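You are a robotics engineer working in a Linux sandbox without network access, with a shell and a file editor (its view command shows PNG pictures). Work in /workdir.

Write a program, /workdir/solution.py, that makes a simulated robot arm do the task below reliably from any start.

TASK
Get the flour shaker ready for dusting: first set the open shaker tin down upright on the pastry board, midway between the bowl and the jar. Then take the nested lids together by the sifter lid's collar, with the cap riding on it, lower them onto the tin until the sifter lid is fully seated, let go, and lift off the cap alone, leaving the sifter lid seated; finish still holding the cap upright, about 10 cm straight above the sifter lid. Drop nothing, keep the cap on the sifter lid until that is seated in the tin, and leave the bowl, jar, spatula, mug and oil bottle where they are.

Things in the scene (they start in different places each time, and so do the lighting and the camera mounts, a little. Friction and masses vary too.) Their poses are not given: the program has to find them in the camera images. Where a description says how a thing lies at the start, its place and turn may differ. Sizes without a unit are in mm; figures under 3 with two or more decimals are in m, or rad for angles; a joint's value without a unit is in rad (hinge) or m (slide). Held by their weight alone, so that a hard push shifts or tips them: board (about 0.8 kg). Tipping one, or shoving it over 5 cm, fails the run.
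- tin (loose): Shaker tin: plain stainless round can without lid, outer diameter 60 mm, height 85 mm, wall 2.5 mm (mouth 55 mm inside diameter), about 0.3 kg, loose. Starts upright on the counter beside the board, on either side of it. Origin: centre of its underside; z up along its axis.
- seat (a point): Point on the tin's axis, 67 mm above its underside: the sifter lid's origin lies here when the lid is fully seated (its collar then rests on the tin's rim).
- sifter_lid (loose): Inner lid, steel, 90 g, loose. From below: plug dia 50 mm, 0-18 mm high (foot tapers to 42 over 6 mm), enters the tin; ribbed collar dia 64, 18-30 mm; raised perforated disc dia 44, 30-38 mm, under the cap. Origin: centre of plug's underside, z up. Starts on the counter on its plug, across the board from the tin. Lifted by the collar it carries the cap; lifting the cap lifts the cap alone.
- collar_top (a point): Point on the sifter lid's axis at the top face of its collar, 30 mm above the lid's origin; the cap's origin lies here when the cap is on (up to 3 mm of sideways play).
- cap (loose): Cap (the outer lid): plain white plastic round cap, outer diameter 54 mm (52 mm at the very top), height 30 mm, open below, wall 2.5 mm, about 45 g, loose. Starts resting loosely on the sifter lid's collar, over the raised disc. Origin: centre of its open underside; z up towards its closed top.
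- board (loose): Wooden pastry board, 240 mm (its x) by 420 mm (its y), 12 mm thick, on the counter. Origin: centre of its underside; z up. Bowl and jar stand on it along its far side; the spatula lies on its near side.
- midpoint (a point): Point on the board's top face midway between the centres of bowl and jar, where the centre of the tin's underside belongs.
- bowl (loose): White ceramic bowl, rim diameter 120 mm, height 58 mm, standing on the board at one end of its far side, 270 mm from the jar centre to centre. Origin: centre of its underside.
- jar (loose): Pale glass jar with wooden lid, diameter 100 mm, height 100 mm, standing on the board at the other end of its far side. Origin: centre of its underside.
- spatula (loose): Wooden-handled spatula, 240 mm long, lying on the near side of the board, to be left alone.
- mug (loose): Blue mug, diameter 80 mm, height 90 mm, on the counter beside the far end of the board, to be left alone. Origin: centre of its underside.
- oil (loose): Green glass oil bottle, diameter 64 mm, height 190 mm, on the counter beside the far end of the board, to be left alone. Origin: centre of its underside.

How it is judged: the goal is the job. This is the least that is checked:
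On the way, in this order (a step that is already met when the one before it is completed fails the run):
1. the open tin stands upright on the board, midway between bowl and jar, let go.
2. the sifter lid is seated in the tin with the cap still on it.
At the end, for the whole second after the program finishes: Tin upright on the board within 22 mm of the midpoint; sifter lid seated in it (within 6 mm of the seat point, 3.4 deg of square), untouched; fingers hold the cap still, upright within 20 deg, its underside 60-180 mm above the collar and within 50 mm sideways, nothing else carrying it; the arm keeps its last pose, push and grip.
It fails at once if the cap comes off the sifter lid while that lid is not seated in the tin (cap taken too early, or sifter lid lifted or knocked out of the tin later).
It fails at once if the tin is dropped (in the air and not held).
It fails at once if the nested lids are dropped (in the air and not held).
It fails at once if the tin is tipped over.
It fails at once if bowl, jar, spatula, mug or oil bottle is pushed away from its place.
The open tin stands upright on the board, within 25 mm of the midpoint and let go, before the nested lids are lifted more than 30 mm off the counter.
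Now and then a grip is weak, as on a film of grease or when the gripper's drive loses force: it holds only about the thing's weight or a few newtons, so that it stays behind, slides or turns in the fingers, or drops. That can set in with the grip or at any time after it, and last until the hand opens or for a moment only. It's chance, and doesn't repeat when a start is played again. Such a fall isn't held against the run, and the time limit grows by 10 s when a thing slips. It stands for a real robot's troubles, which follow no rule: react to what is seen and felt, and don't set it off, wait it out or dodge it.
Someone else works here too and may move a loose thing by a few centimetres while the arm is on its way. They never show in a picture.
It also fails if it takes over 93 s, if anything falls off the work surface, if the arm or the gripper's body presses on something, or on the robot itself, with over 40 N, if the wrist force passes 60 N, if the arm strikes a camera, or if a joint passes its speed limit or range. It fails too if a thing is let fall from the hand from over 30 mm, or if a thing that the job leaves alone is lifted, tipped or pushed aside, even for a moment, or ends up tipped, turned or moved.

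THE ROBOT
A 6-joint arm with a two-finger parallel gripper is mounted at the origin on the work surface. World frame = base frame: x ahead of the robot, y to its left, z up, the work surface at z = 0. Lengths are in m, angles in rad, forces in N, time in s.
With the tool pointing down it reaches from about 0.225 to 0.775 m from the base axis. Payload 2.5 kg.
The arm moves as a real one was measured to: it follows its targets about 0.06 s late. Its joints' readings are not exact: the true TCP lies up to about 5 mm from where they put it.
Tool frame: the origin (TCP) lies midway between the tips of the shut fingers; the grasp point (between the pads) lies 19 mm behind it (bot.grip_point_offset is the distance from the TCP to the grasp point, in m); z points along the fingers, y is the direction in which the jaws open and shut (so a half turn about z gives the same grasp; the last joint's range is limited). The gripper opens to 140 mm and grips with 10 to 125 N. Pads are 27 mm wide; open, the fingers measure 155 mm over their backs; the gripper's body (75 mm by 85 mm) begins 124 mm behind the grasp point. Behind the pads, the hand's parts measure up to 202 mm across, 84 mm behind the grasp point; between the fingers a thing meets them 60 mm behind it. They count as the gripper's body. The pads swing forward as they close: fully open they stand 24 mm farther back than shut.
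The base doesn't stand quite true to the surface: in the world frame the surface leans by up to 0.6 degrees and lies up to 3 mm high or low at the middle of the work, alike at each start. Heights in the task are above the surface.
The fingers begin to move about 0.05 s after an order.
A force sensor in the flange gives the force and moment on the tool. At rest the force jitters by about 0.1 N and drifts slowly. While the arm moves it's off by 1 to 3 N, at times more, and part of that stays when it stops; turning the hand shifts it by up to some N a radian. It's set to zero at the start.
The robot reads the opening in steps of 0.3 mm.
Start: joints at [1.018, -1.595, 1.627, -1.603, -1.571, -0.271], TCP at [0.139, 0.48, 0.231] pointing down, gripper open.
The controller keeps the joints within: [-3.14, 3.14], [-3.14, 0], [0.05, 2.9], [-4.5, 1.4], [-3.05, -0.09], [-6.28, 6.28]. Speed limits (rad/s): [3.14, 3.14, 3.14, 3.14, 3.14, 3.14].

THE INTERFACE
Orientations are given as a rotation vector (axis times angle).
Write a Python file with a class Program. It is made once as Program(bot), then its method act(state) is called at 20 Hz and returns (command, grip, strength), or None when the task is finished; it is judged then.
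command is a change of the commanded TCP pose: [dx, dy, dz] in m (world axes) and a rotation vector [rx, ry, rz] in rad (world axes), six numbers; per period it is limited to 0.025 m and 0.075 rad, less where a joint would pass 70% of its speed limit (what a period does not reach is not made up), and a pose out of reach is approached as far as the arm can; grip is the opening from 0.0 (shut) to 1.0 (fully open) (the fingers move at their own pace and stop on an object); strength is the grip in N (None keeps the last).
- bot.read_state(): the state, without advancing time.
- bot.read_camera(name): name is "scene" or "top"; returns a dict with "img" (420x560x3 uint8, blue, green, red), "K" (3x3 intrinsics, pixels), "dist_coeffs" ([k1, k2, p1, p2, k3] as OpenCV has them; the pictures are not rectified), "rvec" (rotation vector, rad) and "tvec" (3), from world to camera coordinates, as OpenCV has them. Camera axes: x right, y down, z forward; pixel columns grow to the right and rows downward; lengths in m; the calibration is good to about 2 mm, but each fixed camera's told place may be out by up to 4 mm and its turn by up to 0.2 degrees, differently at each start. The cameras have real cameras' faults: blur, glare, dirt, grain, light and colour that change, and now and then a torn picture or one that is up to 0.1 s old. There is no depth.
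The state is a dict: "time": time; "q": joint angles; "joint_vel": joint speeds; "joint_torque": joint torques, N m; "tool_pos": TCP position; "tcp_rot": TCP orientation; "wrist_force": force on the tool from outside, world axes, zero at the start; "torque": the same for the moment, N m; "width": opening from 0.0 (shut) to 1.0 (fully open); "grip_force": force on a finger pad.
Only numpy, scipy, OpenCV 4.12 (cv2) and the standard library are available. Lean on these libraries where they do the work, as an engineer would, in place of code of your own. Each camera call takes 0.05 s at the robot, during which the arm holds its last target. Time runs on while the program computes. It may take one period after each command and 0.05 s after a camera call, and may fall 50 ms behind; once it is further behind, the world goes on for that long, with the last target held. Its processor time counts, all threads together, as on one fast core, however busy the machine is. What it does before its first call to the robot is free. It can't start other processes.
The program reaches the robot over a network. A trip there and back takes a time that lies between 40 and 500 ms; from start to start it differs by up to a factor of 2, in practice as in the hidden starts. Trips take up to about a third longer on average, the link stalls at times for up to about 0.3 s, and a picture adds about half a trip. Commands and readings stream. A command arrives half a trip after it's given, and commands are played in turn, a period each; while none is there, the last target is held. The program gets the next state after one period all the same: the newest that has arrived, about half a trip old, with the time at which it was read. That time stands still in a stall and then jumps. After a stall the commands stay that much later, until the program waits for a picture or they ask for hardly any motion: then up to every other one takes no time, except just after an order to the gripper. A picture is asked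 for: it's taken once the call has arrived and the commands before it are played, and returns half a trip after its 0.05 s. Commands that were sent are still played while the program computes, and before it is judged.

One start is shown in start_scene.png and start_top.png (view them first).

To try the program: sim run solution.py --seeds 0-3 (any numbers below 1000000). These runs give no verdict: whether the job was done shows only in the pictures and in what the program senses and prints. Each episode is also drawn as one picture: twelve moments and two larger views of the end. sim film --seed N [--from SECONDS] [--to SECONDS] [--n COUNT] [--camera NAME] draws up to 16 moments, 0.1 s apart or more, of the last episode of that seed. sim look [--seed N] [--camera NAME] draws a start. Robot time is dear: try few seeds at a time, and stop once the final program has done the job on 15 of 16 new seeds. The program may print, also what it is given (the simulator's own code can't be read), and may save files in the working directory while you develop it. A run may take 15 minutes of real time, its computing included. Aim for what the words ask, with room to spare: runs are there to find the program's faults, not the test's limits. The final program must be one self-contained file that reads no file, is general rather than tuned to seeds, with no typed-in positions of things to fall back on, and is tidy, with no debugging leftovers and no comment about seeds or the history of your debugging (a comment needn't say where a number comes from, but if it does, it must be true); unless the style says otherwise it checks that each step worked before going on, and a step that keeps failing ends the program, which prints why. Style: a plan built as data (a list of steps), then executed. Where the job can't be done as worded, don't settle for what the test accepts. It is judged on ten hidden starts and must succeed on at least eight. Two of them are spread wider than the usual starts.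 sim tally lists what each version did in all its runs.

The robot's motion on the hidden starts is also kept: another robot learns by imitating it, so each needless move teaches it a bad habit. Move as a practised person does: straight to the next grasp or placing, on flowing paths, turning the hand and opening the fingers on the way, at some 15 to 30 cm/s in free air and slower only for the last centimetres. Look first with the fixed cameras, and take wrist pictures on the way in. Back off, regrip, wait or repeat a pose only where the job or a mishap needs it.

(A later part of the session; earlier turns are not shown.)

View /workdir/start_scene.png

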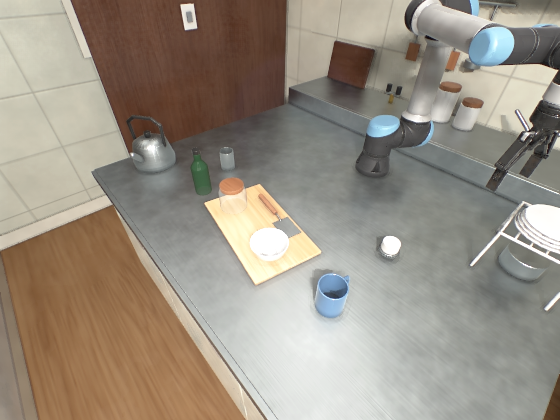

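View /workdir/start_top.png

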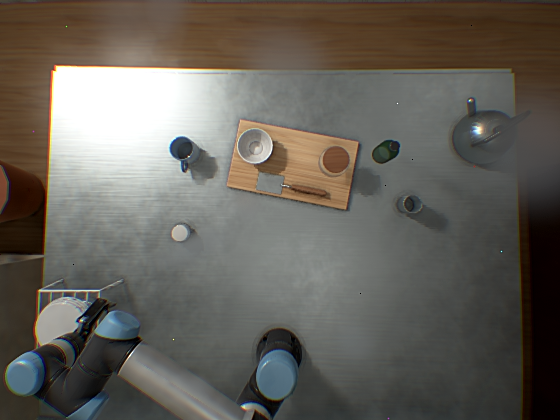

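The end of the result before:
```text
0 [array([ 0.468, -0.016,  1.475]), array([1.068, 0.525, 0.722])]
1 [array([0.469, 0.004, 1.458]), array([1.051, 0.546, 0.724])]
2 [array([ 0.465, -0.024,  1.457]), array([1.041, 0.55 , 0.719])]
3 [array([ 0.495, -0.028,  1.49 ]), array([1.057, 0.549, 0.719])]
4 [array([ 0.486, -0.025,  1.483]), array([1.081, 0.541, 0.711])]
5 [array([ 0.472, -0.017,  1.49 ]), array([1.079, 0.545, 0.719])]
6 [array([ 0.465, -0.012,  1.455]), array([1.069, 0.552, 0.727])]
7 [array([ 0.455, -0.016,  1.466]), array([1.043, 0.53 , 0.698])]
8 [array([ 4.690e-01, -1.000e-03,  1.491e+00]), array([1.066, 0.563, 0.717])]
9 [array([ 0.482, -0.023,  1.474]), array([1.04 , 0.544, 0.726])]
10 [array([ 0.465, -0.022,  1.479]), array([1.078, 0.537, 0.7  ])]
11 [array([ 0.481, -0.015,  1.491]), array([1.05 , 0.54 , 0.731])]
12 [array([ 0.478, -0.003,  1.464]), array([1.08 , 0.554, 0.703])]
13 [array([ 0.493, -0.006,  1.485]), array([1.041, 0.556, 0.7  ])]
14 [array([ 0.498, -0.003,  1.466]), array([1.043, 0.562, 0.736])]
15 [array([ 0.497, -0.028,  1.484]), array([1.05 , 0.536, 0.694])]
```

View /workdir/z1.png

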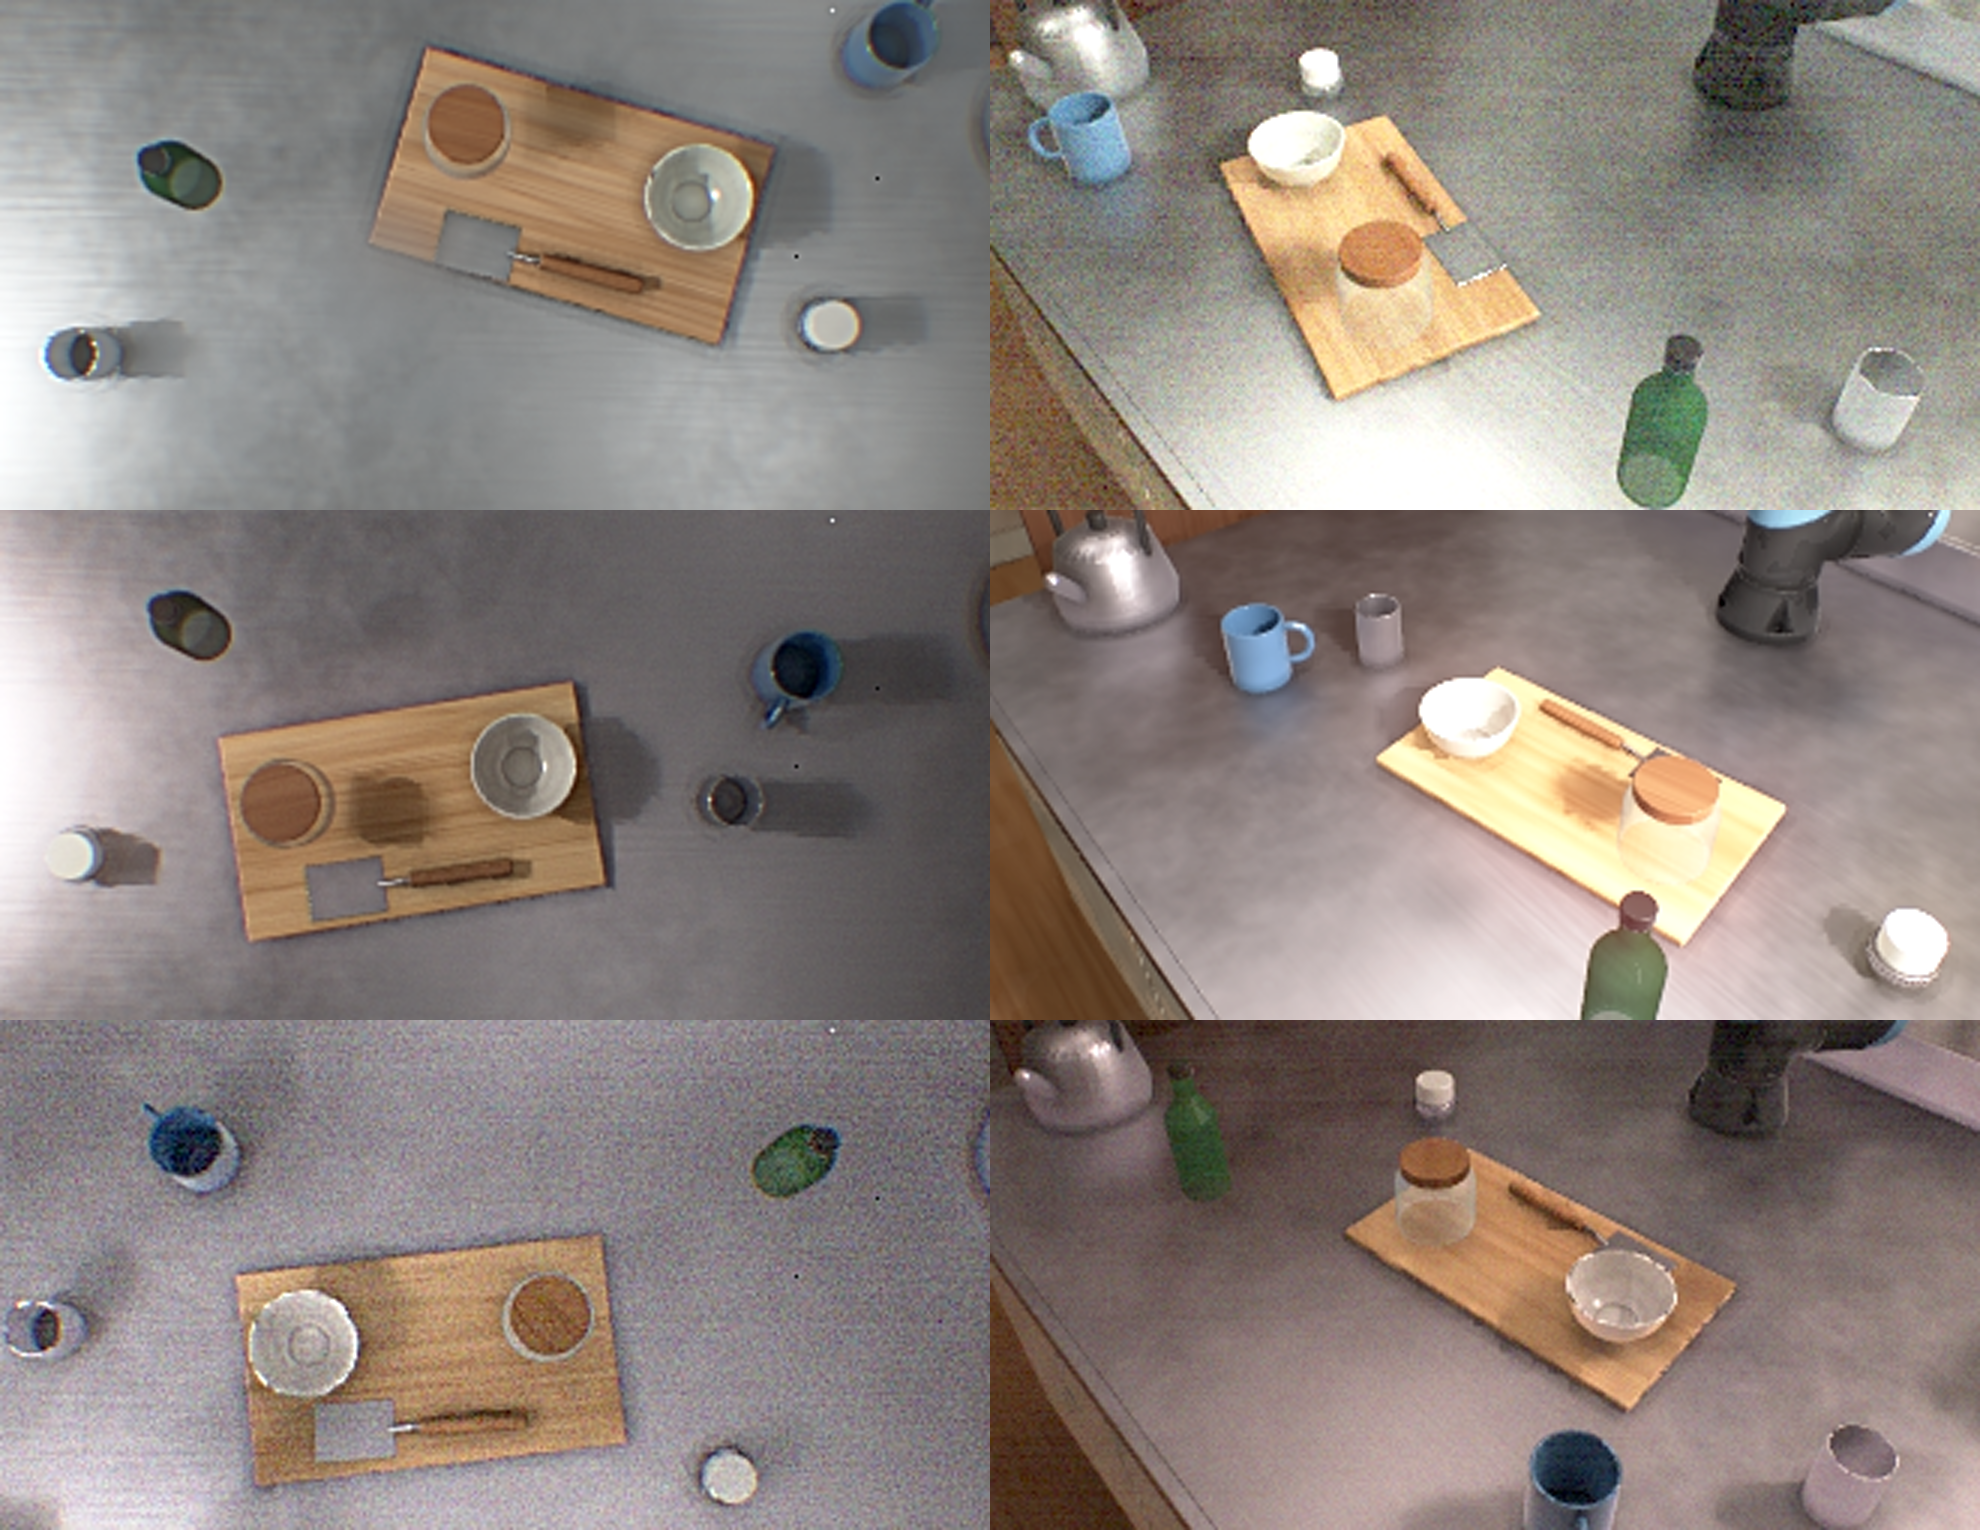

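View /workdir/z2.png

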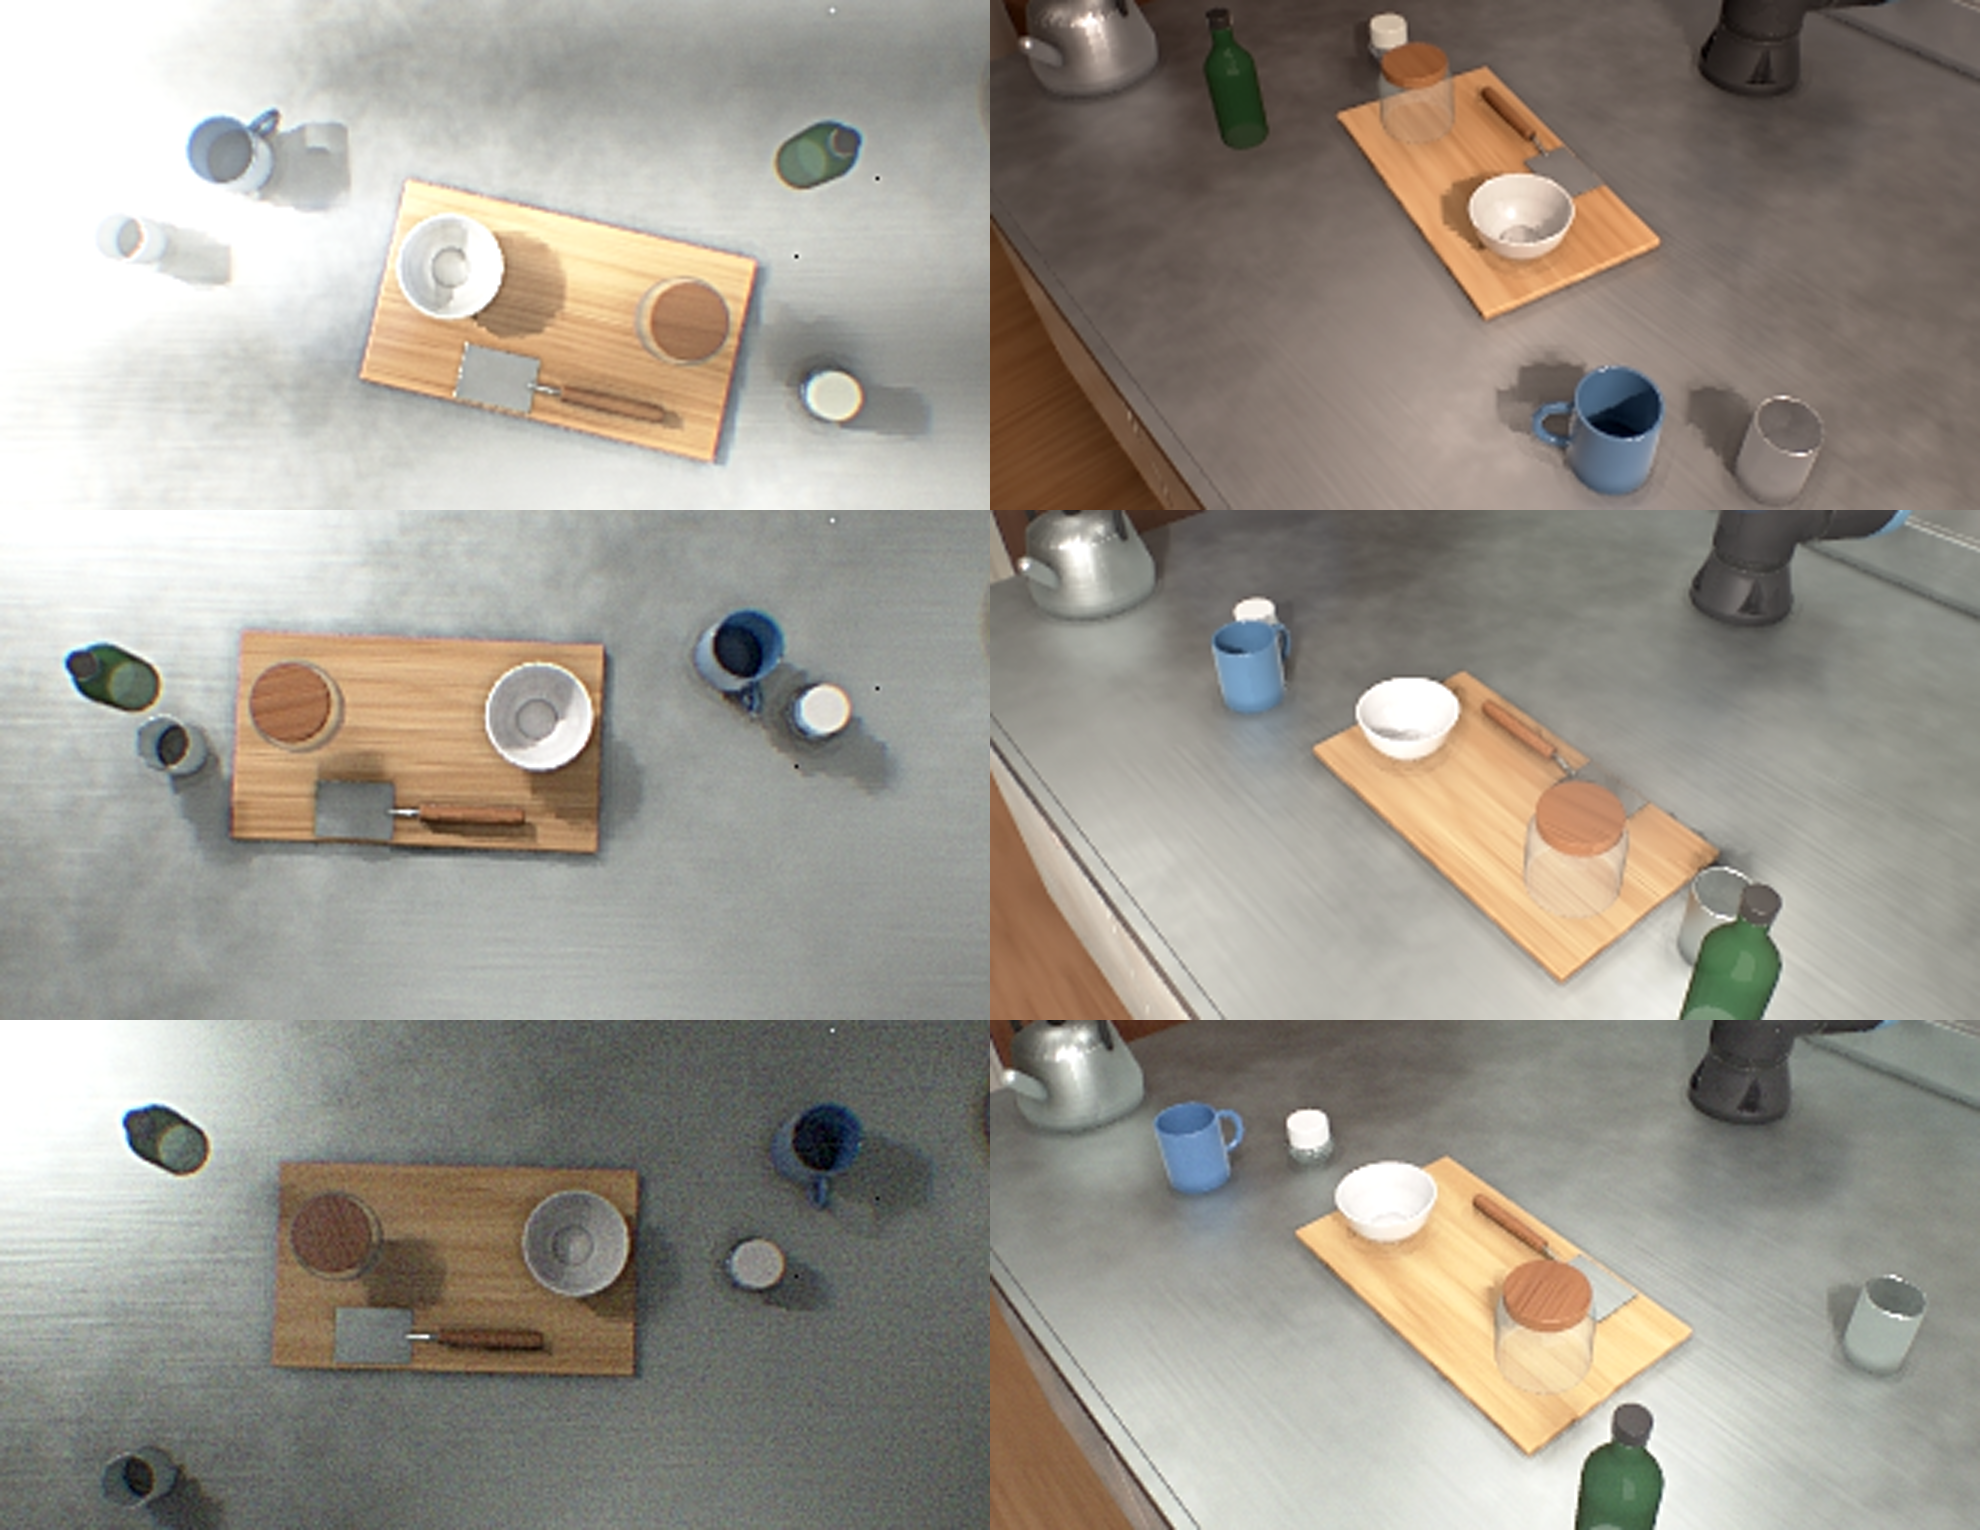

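```bash
cd /workdir; cat > vis.py <<'E'
import cv2
import numpy as np
from scipy import ndimage

cv2.setNumThreads(1)
F = np.float32

BOARD_SIZE = (0.240, 0.420)
BOARD_H = 0.012
BOWL_TO_JAR = 0.270

# Outlines of round things: ("rim", radius, z) is a whole circle, ("foot", radius, z) the
# half of it that faces the camera, ("side", radius, z0, z1) the two edges of a wall.
OUTLINES = {
    "tin": [("rim", 0.029, 0.085), ("foot", 0.030, 0.0), ("side", 0.030, 0.0, 0.085)],
    "lids": [("back", 0.0265, 0.060), ("foot", 0.027, 0.030), ("side", 0.027, 0.030, 0.060), ("foot", 0.032, 0.018)],
    "bowl": [("rim", 0.060, 0.058)],
    "jar": [("rim", 0.043, 0.100)],
    "mug": [("rim", 0.040, 0.090), ("foot", 0.040, 0.0), ("side", 0.040, 0.0, 0.090)],
    "oil": [("foot", 0.032, 0.0), ("side", 0.032, 0.0, 0.115), ("back", 0.014, 0.190)],
}

class View:
    """One rectified picture with its camera model and its field of edge directions."""

    def __init__(self, shot):
        K = np.asarray(shot["K"], float)
        self.img = cv2.undistort(shot["img"], K, np.asarray(shot["dist_coeffs"], float))
        R = cv2.Rodrigues(np.asarray(shot["rvec"], float))[0]
        t = np.asarray(shot["tvec"], float).ravel()
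        self.eye = -R.T @ t
        self.P = (K @ np.column_stack([R, t])).astype(F)
        smooth = cv2.GaussianBlur(np.sqrt(self.img.astype(F) + 8), (0, 0), 0.7)
        gx, gy = cv2.Scharr(smooth, -1, 1, 0), cv2.Scharr(smooth, -1, 0, 1)
        add = np.ones((1, 3), F)
        xx, yy, xy = (cv2.transform(g, add) for g in (gx * gx, gy * gy, gx * gy))
        tensor = cv2.GaussianBlur(cv2.merge([xx - yy, 2 * xy, xx + yy]), (0, 0), 0.6)
        grain = np.median(tensor[::4, ::4, 2])
        self.edges = tensor[..., :2] / (tensor[..., 2:] + 3 * grain + 30)

    def project(self, x, y, z):
        u, v, w = (p[0] * x + p[1] * y + (p[2] * z + p[3]) for p in self.P)
        return (u / w).astype(F), (v / w).astype(F)

    def match(self, outline, xy, z0, n=12):
        xy = np.asarray(xy, F)
        to_eye = self.eye[:2].astype(F) - xy
        to_eye /= np.linalg.norm(to_eye, axis=1, keepdims=True) + F(1e-6)
        c, s = to_eye[:, :1], to_eye[:, 1:]
        total = length = 0
        for a, b, z in polylines(outline, n):
            u, v = self.project(xy[:, :1] + c * a - s * b, xy[:, 1:] + s * a + c * b, z + F(z0))
            du, dv = np.diff(u), np.diff(v)
            ds = np.hypot(du, dv) + F(1e-6)
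            e = cv2.remap(self.edges, u[:, 1:] - du / 2, v[:, 1:] - dv / 2, cv2.INTER_LINEAR)
            total = total + ((e[..., 0] * (dv * dv - du * du) - e[..., 1] * 2 * du * dv) / ds).sum(1)
            length = length + ds.sum(1)
        return total / length

    def plan_view(self, xs, ys, z):
        x, y = np.meshgrid(xs, ys, indexing="ij")
        return cv2.remap(self.img, *self.project(x, y, z), cv2.INTER_LINEAR)

def polylines(outline, n):
    for kind, r, *z in outline:
        if kind == "side":
            h = np.linspace(*z, n // 2 + 1, dtype=F)
            yield 0 * h, 0 * h + F(r), h
            yield 0 * h, 0 * h - F(r), h
        else:
            lo, hi = {"rim": (0, 2), "foot": (-0.5, 0.5), "back": (0.5, 1.5)}[kind]
            t = np.linspace(lo, hi, int(n * (hi - lo)) + 1, dtype=F) * F(np.pi)
            yield F(r) * np.cos(t), F(r) * np.sin(t), 0 * t + F(z[0])

def grid(xs, ys):
    return np.stack(np.meshgrid(xs, ys, indexing="ij"), -1).reshape(-1, 2)
E
cat > t1.py <<'E'
from vis import *
import pickle,time
xs=np.arange(.2,.85,.005);ys=np.arange(-.6,.6,.005);G=grid(xs,ys)
rows=[]
for i in (0,3,5,6,11,12,13,14):
    d=pickle.load(open(f'data/s{i}.pkl','rb'))
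    t=time.time();V=[View(d[n,0]) for n in('top','scene')];t1=time.time()
    r=[V[0].plan_view(xs,ys,0.05)]
    for o in('tin','lids'):
        S=[np.concatenate([v.match(OUTLINES[o],g,0,8) for g in np.array_split(G,16)]).reshape(len(xs),-1) for v in V]
        for s in S+[(S[0]+S[1])/2]: r.append(cv2.applyColorMap(np.clip(s*400,0,255).astype('u1'),cv2.COLORMAP_INFERNO))
    print(t1-t,time.time()-t1)
    rows.append(np.hstack([a[::-1,::-1] for a in r]))
cv2.imwrite('z1.png',cv2.resize(np.vstack(rows),None,fx=1.25,fy=1.25))
E
python3 t1.py
```

View /workdir/z1.png

```text
0.030173778533935547 0.15224671363830566
0.01889491081237793 0.1564803123474121
0.018373966217041016 0.1548023223876953
0.019495248794555664 0.15236783027648926
0.016436338424682617 0.15189528465270996
0.015796184539794922 0.1568763256072998
0.020006895065307617 0.15970110893249512
0.021013498306274414 0.15781331062316895
```

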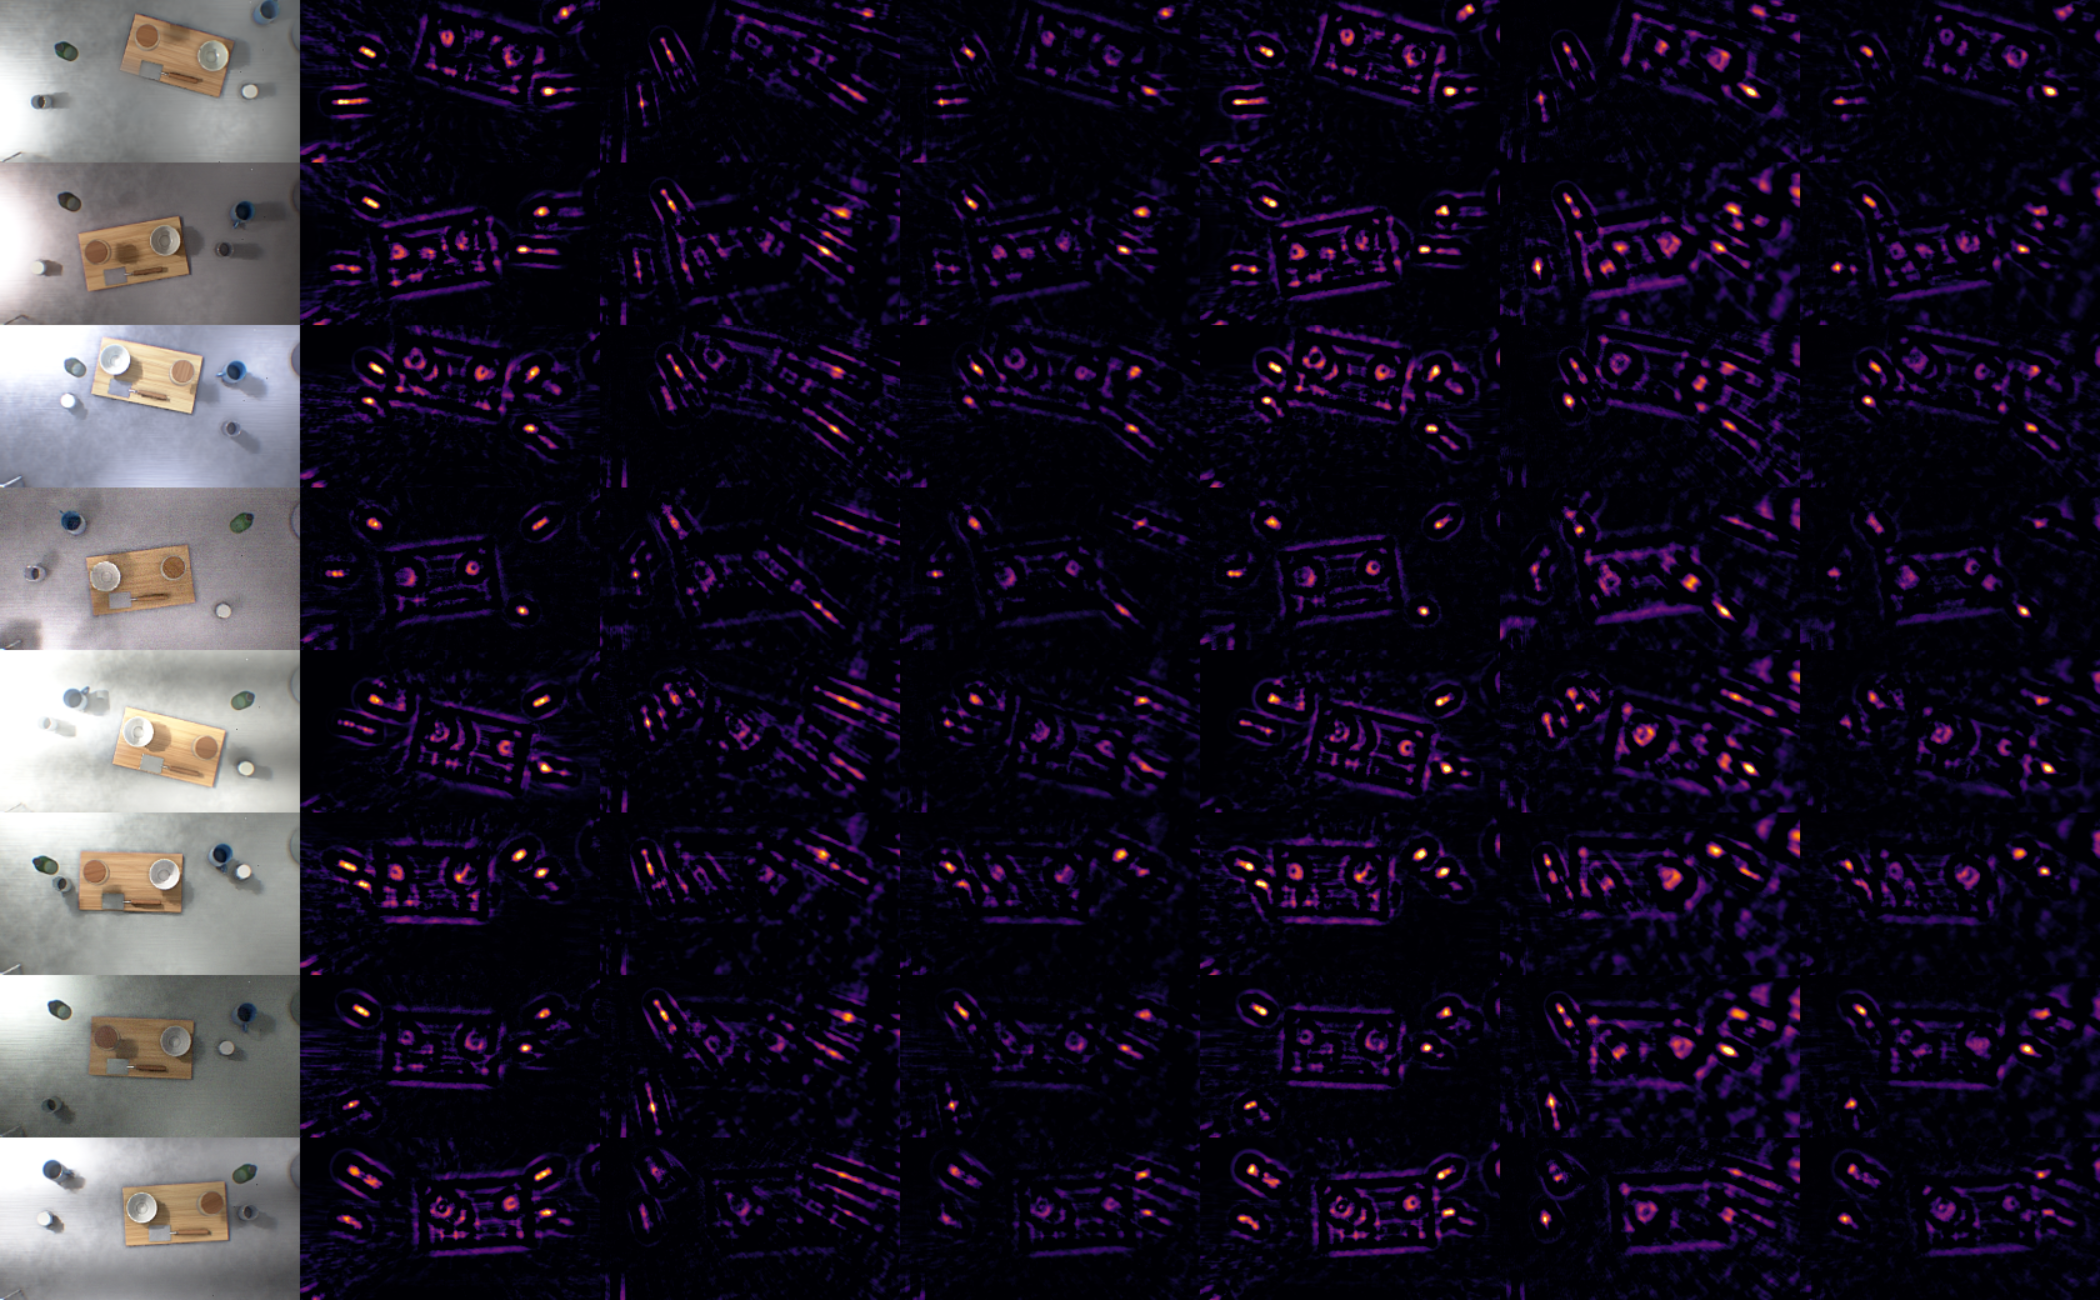

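```bash
cd /workdir; cat >> vis.py <<'E'

def tints(view):
    """Maps of how wooden, blue, green and white the picture is, against the grey counter."""
    counter = view.plan_view(np.arange(0.2, 0.8, 0.01), np.arange(-0.55, 0.55, 0.01), 0.0).reshape(-1, 3).astype(F) + 8
    counter = counter[counter.max(1) < 250]
    balance = np.median(counter / counter.mean(1, keepdims=True), 0)
    b, g, r = cv2.split(np.log((cv2.GaussianBlur(view.img.astype(F), (0, 0), 1.2) + 8) / balance))
    grey = cv2.cvtColor(view.img, cv2.COLOR_BGR2GRAY)
    around = np.log(cv2.medianBlur(grey, 41).astype(F) + 8)
    low = np.minimum(np.minimum(b, g), r)
    return {"wood": r - b, "mug": np.clip((b - r) / 0.5, 0, 1), "oil": np.clip((g - np.maximum(b, r)) / 0.25, 0, 1),
            "lids": np.clip((low - around) / 0.4, -0.5, 1)}

def find_board(top, wood):
    step = 0.003
    xs, ys = np.arange(0.2, 0.84, step), np.arange(-0.55, 0.55, step)
    x, y = np.meshgrid(xs, ys, indexing="ij")
    plan = cv2.remap(wood, *top.project(x, y, BOARD_H), cv2.INTER_LINEAR)
    level = np.percentile(plan, 95) / 2
    mask = cv2.morphologyEx((plan > level).astype(np.uint8), cv2.MORPH_OPEN, np.ones((3, 3), np.uint8))
    blobs = cv2.findContours(mask, cv2.RETR_EXTERNAL, cv2.CHAIN_APPROX_SIMPLE)[0]
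    box = cv2.boxPoints(cv2.minAreaRect(max(blobs, key=cv2.contourArea)))[:, ::-1] * step + (xs[0], ys[0])
    short, long = sorted((box[1] - box[0], box[2] - box[1]), key=np.linalg.norm)
    return box.mean(0), np.arctan(short[1] / short[0]), (np.linalg.norm(short), np.linalg.norm(long))

def rot2(a):
    return np.array([[np.cos(a), -np.sin(a)], [np.sin(a), np.cos(a)]])

def score(view, name, xy, z0, n=8):
    return np.concatenate([view.match(OUTLINES[name], part, z0, n) for part in np.array_split(xy, len(xy) // 2000 + 1)])

def around(c, reach, step):
    d = np.arange(-reach, reach + step / 2, step)
    g = grid(d, d)
    return c + g[np.linalg.norm(g, axis=1) <= reach + 1e-6]

def fit(view, name, c, z0, reach=0.012):
    for r, s in ((reach, 0.0015), (0.0015, 0.0003)):
        g = around(c, r, s)
        sc = score(view, name, g, z0, 20)
        c = g[sc.argmax()]
    return c, sc.max()

TINT_Z = {"mug": (0.03, 0.06, 0.09), "oil": (0.03, 0.07, 0.11), "lids": (0.052, 0.06)}
def survey(V):
    T = [tints(v) for v in V]
    centre, yaw, size = find_board(V[0], T[0]["wood"])
    step = 0.005
    xs, ys = np.arange(0.2, 0.85, step), np.arange(-0.6, 0.6, step)
    G = grid(xs, ys)
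    local = (G - centre) @ rot2(yaw)
    out = (np.abs(local) - np.array(BOARD_SIZE) / 2).max(1)
    def tint(name, xy):
        return [np.mean([cv2.remap(t[name], *v.project(xy[:, :1], xy[:, 1:], z), cv2.INTER_LINEAR)[:, 0] for z in TINT_Z[name]], 0) for v, t in zip(V, T)]
    def evidence(name, where, z0):
        total = 0
        for v in V:
            s = np.zeros(len(G))
            s[where] = score(v, name, G[where], z0)
            s = s.reshape(len(xs), -1)
            total = total + (s + ndimage.maximum_filter(s, 3)).ravel() / 4
        return np.where(where, total, -9)
    found = {}; info={}
    free = out > 0.015
    for name in ("mug", "oil", "lids"):
        colour = np.mean(tint(name, G), 0)
        where = free & (colour > 0.4 * colour[free].max())
        e = evidence(name, where, 0) + 0.5 * colour
        found[name] = G[e.argmax()]
        info[name]=(e.max(),e[np.linalg.norm(G - found[name], axis=1) > 0.05].max(), colour[e.argmax()])
        free &= np.linalg.norm(G - found[name], axis=1) > 0.06
    side = np.sign(((found["lids"] - centre) @ rot2(yaw))[1])
    e = evidence("tin", free & (local[:, 1] * side < 0) & (np.linalg.norm(G, axis=1) < 0.8), 0)
    found["tin"] = G[e.argmax()]
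    info['tin']=(e.max(),e[np.linalg.norm(G - found['tin'], axis=1) > 0.05].max())
    on = (out < -0.03) & (np.abs(local[:, 1]) > 0.08)
    e = evidence("bowl", on, BOARD_H)
    found["bowl"] = G[e.argmax()]
    info['bowl']=(e.max(),e[np.linalg.norm(G - found['bowl'], axis=1) > 0.05].max())
    e = evidence("jar", on & (np.abs(np.linalg.norm(G - found["bowl"], axis=1) - BOWL_TO_JAR) < 0.02), BOARD_H)
    found["jar"] = G[e.argmax()]
    info['jar']=(e.max(),e[np.linalg.norm(G - found['jar'], axis=1) > 0.05].max())
    return found, (centre, yaw, size), info
E
cat > t2.py <<'E'
from vis import *
import pickle,time,sys
np.set_printoptions(precision=2,suppress=True,linewidth=200)
def crop(v,name,c,z0,k=5,h=24):
    u0,v0=[int(a) for a in v.project(np.array(c[0]),np.array(c[1]),z0+.04)]
    im=cv2.resize(cv2.getRectSubPix(v.img,(2*h+1,2*h+1),(u0,v0)),None,fx=k,fy=k,interpolation=cv2.INTER_CUBIC)
    e=v.eye[:2]-c;e/=np.linalg.norm(e)
    for a,b,z in polylines(OUTLINES[name],10):
        for u,w in zip(*v.project(c[0]+e[0]*a-e[1]*b,c[1]+e[1]*a+e[0]*b,z+z0)):
            cv2.circle(im,(int((u-u0+h+.5)*k),int((w-v0+h+.5)*k)),1,(0,0,255),-1)
    return im
if __name__=='__main__':
  rows=[]
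  for i in range(int(sys.argv[1]),int(sys.argv[2])+1):
    d=pickle.load(open(f'data/s{i}.pkl','rb'))
    t=time.time();V=[View(d[n,0]) for n in('top','scene')];f,b,info=survey(V);t=time.time()-t
    print(i,'t %.2f'%t,b[0],'%.2f'%b[1],np.array(b[2])*1000,{k:np.round(v,2).tolist() for k,v in info.items()})
    r=[];s=''
    for n in('tin','lids','bowl','jar','mug','oil'):
        z0=BOARD_H*(n in('bowl','jar'))
        fs=[fit(v,n,f[n],z0) for v in V]
        s+=f' {n} {((fs[1][0]-fs[0][0])*1000).round(0)} {fs[0][1]:.2f} {fs[1][1]:.2f}'
        r+=[crop(v,n,c[0],z0,k=4,h=22) for v,c in zip(V,fs)]
    print('   ',s, ((f['bowl']-b[0])@rot2(b[1])*1000).round(),((f['jar']-b[0])@rot2(b[1])*1000).round())
    rows.append(np.hstack(r))
  cv2.imwrite('z1.png',np.vstack(rows[:8]));cv2.imwrite('z2.png',np.vstack(rows[8:]))
E
python3 t2.py 0 15
```

View /workdir/z1.png

```text
0 t 0.10 [ 0.63 -0.11] -0.28 [243.77 424.98] {'mug': [1.05, 0.41, 0.82], 'oil': [1.16, -8.82, 0.54], 'lids': [1.24, 0.42, 0.77], 'tin': [0.64, 0.29], 'bowl': [0.81, 0.33], 'jar': [0.76, 0.2]}
     tin [-9. -7.] 0.77 0.60 lids [-0.  0.] 0.89 0.82 bowl [ 1. -7.] 0.91 0.78 jar [5. 3.] 0.93 0.62 mug [ 1. -3.] 0.70 0.60 oil [-5. -5.] 0.93 0.92 [  34. -137.] [ 31. 132.]
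1 t 0.09 [0.52 0.1 ] 0.24 [244.48 423.47] {'mug': [1.18, 0.32, 0.92], 'oil': [1.22, -8.85, 0.58], 'lids': [1.29, 0.39, 0.94], 'tin': [0.6, 0.19], 'bowl': [0.9, 0.44], 'jar': [0.76, 0.26]}
     tin [ 4. -6.] 0.73 0.56 lids [  1. -13.] 0.84 0.88 bowl [ 4. -4.] 0.93 0.89 jar [13.  2.] 0.94 0.71 mug [ 6. -5.] 0.76 0.73 oil [ 4. -6.] 0.94 0.97 [  34. -137.] [ 34. 131.]
2 t 0.09 [ 0.64 -0.02] -0.07 [246.13 427.42] {'mug': [1.24, 0.53, 1.0], 'oil': [1.12, 0.27, 0.41], 'lids': [1.24, 0.55, 0.79], 'tin': [0.61, 0.24], 'bowl': [0.87, 0.29], 'jar': [0.82, 0.13]}
     tin [-8. -4.] 0.73 0.57 lids [-8.  2.] 0.83 0.90 bowl [-5. -2.] 0.88 0.87 jar [-0.  7.] 0.88 0.82 mug [-5. -1.] 0.69 0.79 oil [-7. -2.] 0.93 0.95 [  24. -136.] [ 29. 135.]
3 t 0.10 [0.48 0.06] 0.17 [244.87 426.64] {'mug': [1.27, 0.46, 1.0], 'oil': [1.11, 0.18, 0.35], 'lids': [0.84, 0.58, 0.42], 'tin': [0.73, 0.26], 'bowl': [0.87, 0.35], 'jar': [0.77, 0.18]}
     tin [-7. -8.] 0.77 0.76 lids [ -5. -11.] 0.46 0.89 bowl [1. 1.] 0.90 0.81 jar [-2.  5.] 0.89 0.68 mug [-1.  2.] 0.73 0.81 oil [-2.  1.] 0.92 0.97 [  30. -136.] [ 32. 137.]
4 t 0.10 [ 0.56 -0.03] -0.28 [241.92 423.8 ] {'mug': [1.22, 0.47, 0.93], 'oil': [1.21, 0.31, 0.54], 'lids': [1.11, 0.56, 1.0], 'tin': [0.71, 0.29], 'bowl': [0.86, 0.26], 'jar': [0.74, 0.24]}
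     tin [-8. -4.] 0.78 0.69 lids [ -7. -14.] 0.93 0.37 bowl [-5. -7.] 0.94 0.76 jar [-4.  1.] 0.87 0.67 mug [ -5. -11.] 0.75 0.85 oil [-6. -2.] 0.94 0.97 [  28. -140.] [ 32. 132.]
5 t 0.09 [0.65 0.01] -0.20 [244.75 423.61] {'mug': [1.22, 0.51, 0.95], 'oil': [1.12, 0.32, 0.44], 'lids': [0.97, 0.44, 0.37], 'tin': [0.61, 0.24], 'bowl': [0.84, 0.33], 'jar': [0.76, 0.12]}
     tin [ -5. -14.] 0.66 0.64 lids [-2. -8.] 0.87 0.81 bowl [4. 1.] 0.89 0.81 jar [6. 3.] 0.91 0.65 mug [-1. -7.] 0.77 0.76 oil [-1. -3.] 0.90 0.92 [ 32. 136.] [  30. -135.]
6 t 0.09 [0.48 0.04] 0.13 [241.99 420.42] {'mug': [1.16, 0.45, 0.97], 'oil': [1.22, 0.51, 0.97], 'lids': [1.12, 0.48, 0.76], 'tin': [0.56, 0.15], 'bowl': [0.72, 0.3], 'jar': [0.79, 0.1]}
     tin [ 0. -4.] 0.54 0.60 lids [-1. -3.] 0.76 0.74 bowl [-1. -3.] 0.78 0.70 jar [ 1. -4.] 0.86 0.72 mug [-3. -4.] 0.75 0.65 oil [-1. -5.] 0.85 0.66 [ 29. 137.] [  30. -135.]
7 t 0.08 [0.56 0.05] -0.20 [243.49 426.91] {'mug': [1.32, 0.36, 1.0], 'oil': [1.21, -8.82, 0.56], 'lids': [1.33, 0.61, 0.93], 'tin': [0.68, 0.25], 'bowl': [0.92, 0.32], 'jar': [0.78, 0.13]}
     tin [-4.  1.] 0.77 0.62 lids [-8.  3.] 0.90 0.85 bowl [-4. -3.] 0.94 0.91 jar [-2.  6.] 0.87 0.72 mug [-6. -2.] 0.84 0.84 oil [-3.  2.] 0.93 0.96 [  27. -134.] [ 29. 132.]
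8 t 0.09 [0.54 0.02] 0.04 [242.32 425.81] {'mug': [1.27, 0.38, 0.98], 'oil': [1.23, -8.83, 0.59], 'lids': [1.17, 0.52, 0.68], 'tin': [0.74, 0.24], 'bowl': [0.84, 0.39], 'jar': [0.84, 0.09]}
     tin [ 2. -3.] 0.77 0.70 lids [ 2. -1.] 0.86 0.80 bowl [5. 1.] 0.89 0.81 jar [10.  6.] 0.95 0.80 mug [ 0. -5.] 0.81 0.75 oil [ 2. -2.] 0.90 0.97 [ 30. 133.] [  33. -137.]
9 t 0.09 [0.54 0.01] 0.20 [244.75 425.96] {'mug': [1.14, 0.46, 0.95], 'oil': [1.13, 0.29, 0.44], 'lids': [1.31, 0.53, 0.91], 'tin': [0.64, 0.27], 'bowl': [0.82, 0.33], 'jar': [0.71, 0.14]}
     tin [-6. -3.] 0.75 0.59 lids [-6.  1.] 0.83 0.89 bowl [-7. -2.] 0.85 0.83 jar [1. 8.] 0.78 0.72 mug [-8. -2.] 0.64 0.83 oil [-7. -3.] 0.89 0.97 [ 30. 134.] [  27. -135.]
10 t 0.09 [0.55 0.05] 0.10 [243.08 423.97] {'mug': [1.29, 0.35, 0.98], 'oil': [1.19, -8.83, 0.5], 'lids': [1.39, 0.56, 0.99], 'tin': [0.76, 0.28], 'bowl': [0.91, 0.31], 'jar': [0.66, 0.21]}
     tin [ 2. -2.] 0.82 0.70 lids [0. 4.] 0.91 0.89 bowl [ 3. -1.] 0.95 0.87 jar [10.  5.] 0.82 0.57 mug [-1. -2.] 0.78 0.85 oil [ 1. -2.] 0.94 0.97 [  30. -133.] [ 28. 134.]
11 t 0.09 [ 0.46 -0.08] -0.23 [239.83 423.5 ] {'mug': [1.06, 0.39, 0.6], 'oil': [1.27, 0.55, 0.73], 'lids': [1.23, 0.52, 0.85], 'tin': [0.51, 0.29], 'bowl': [0.87, 0.25], 'jar': [0.76, 0.12]}
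     tin [ 6. -3.] 0.40 0.65 lids [ -0. -11.] 0.89 0.79 bowl [ 5. -4.] 0.87 0.89 jar [ 3. -5.] 0.91 0.63 mug [ 4. -6.] 0.74 0.81 oil [ 4. -6.] 0.92 0.94 [ 33. 133.] [  34. -134.]
12 t 0.08 [0.57 0.08] -0.02 [241.72 423.62] {'mug': [1.29, 0.36, 0.99], 'oil': [1.26, 0.19, 0.66], 'lids': [1.18, 0.54, 0.99], 'tin': [0.51, 0.2], 'bowl': [0.92, 0.35], 'jar': [0.75, 0.15]}
     tin [ 4. -6.] 0.77 0.33 lids [2. 0.] 0.86 0.51 bowl [ 0. -5.] 0.96 0.89 jar [10.  2.] 0.91 0.73 mug [-2. -5.] 0.82 0.76 oil [ 2. -6.] 0.95 0.95 [  32. -136.] [ 35. 134.]
13 t 0.09 [0.56 0.03] -0.05 [243.78 421.39] {'mug': [1.11, 0.45, 0.94], 'oil': [1.13, 0.3, 0.44], 'lids': [1.28, 0.29, 0.9], 'tin': [0.65, 0.21], 'bowl': [0.82, 0.29], 'jar': [0.66, 0.22]}
     tin [-14.  -7.] 0.66 0.74 lids [-12.  -5.] 0.84 0.90 bowl [-8. -3.] 0.89 0.81 jar [-3. -2.] 0.63 0.79 mug [-13. -10.] 0.66 0.79 oil [-10.  -8.] 0.93 0.97 [  28. -135.] [ 25. 136.]
14 t 0.09 [ 0.54 -0.11] 0.06 [243.29 423.68] {'mug': [1.0, 0.39, 0.61], 'oil': [1.24, 0.49, 0.84], 'lids': [0.69, 0.54, 0.2], 'tin': [0.52, 0.22], 'bowl': [0.87, 0.29], 'jar': [0.71, 0.13]}
     tin [-2.  2.] 0.69 0.39 lids [ -4. -14.] 0.55 0.73 bowl [-1.  2.] 0.94 0.82 jar [ 4. 10.] 0.87 0.58 mug [-2. -5.] 0.75 0.69 oil [-2.  4.] 0.93 0.74 [ 29. 137.] [  29. -133.]
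15 t 0.08 [0.58 0.13] 0.08 [239.42 420.54] {'mug': [1.28, 0.36, 1.0], 'oil': [1.12, 0.26, 0.32], 'lids': [1.33, 0.36, 0.93], 'tin': [0.71, 0.2], 'bowl': [0.91, 0.36], 'jar': [0.73, 0.17]}
     tin [-6. -2.] 0.78 0.67 lids [-6.  9.] 0.88 0.89 bowl [1. 6.] 0.91 0.93 jar [ 4. 11.] 0.83 0.76 mug [-5.  2.] 0.80 0.78 oil [-1. -2.] 0.96 0.97 [ 36. 136.] [  34. -130.]
```

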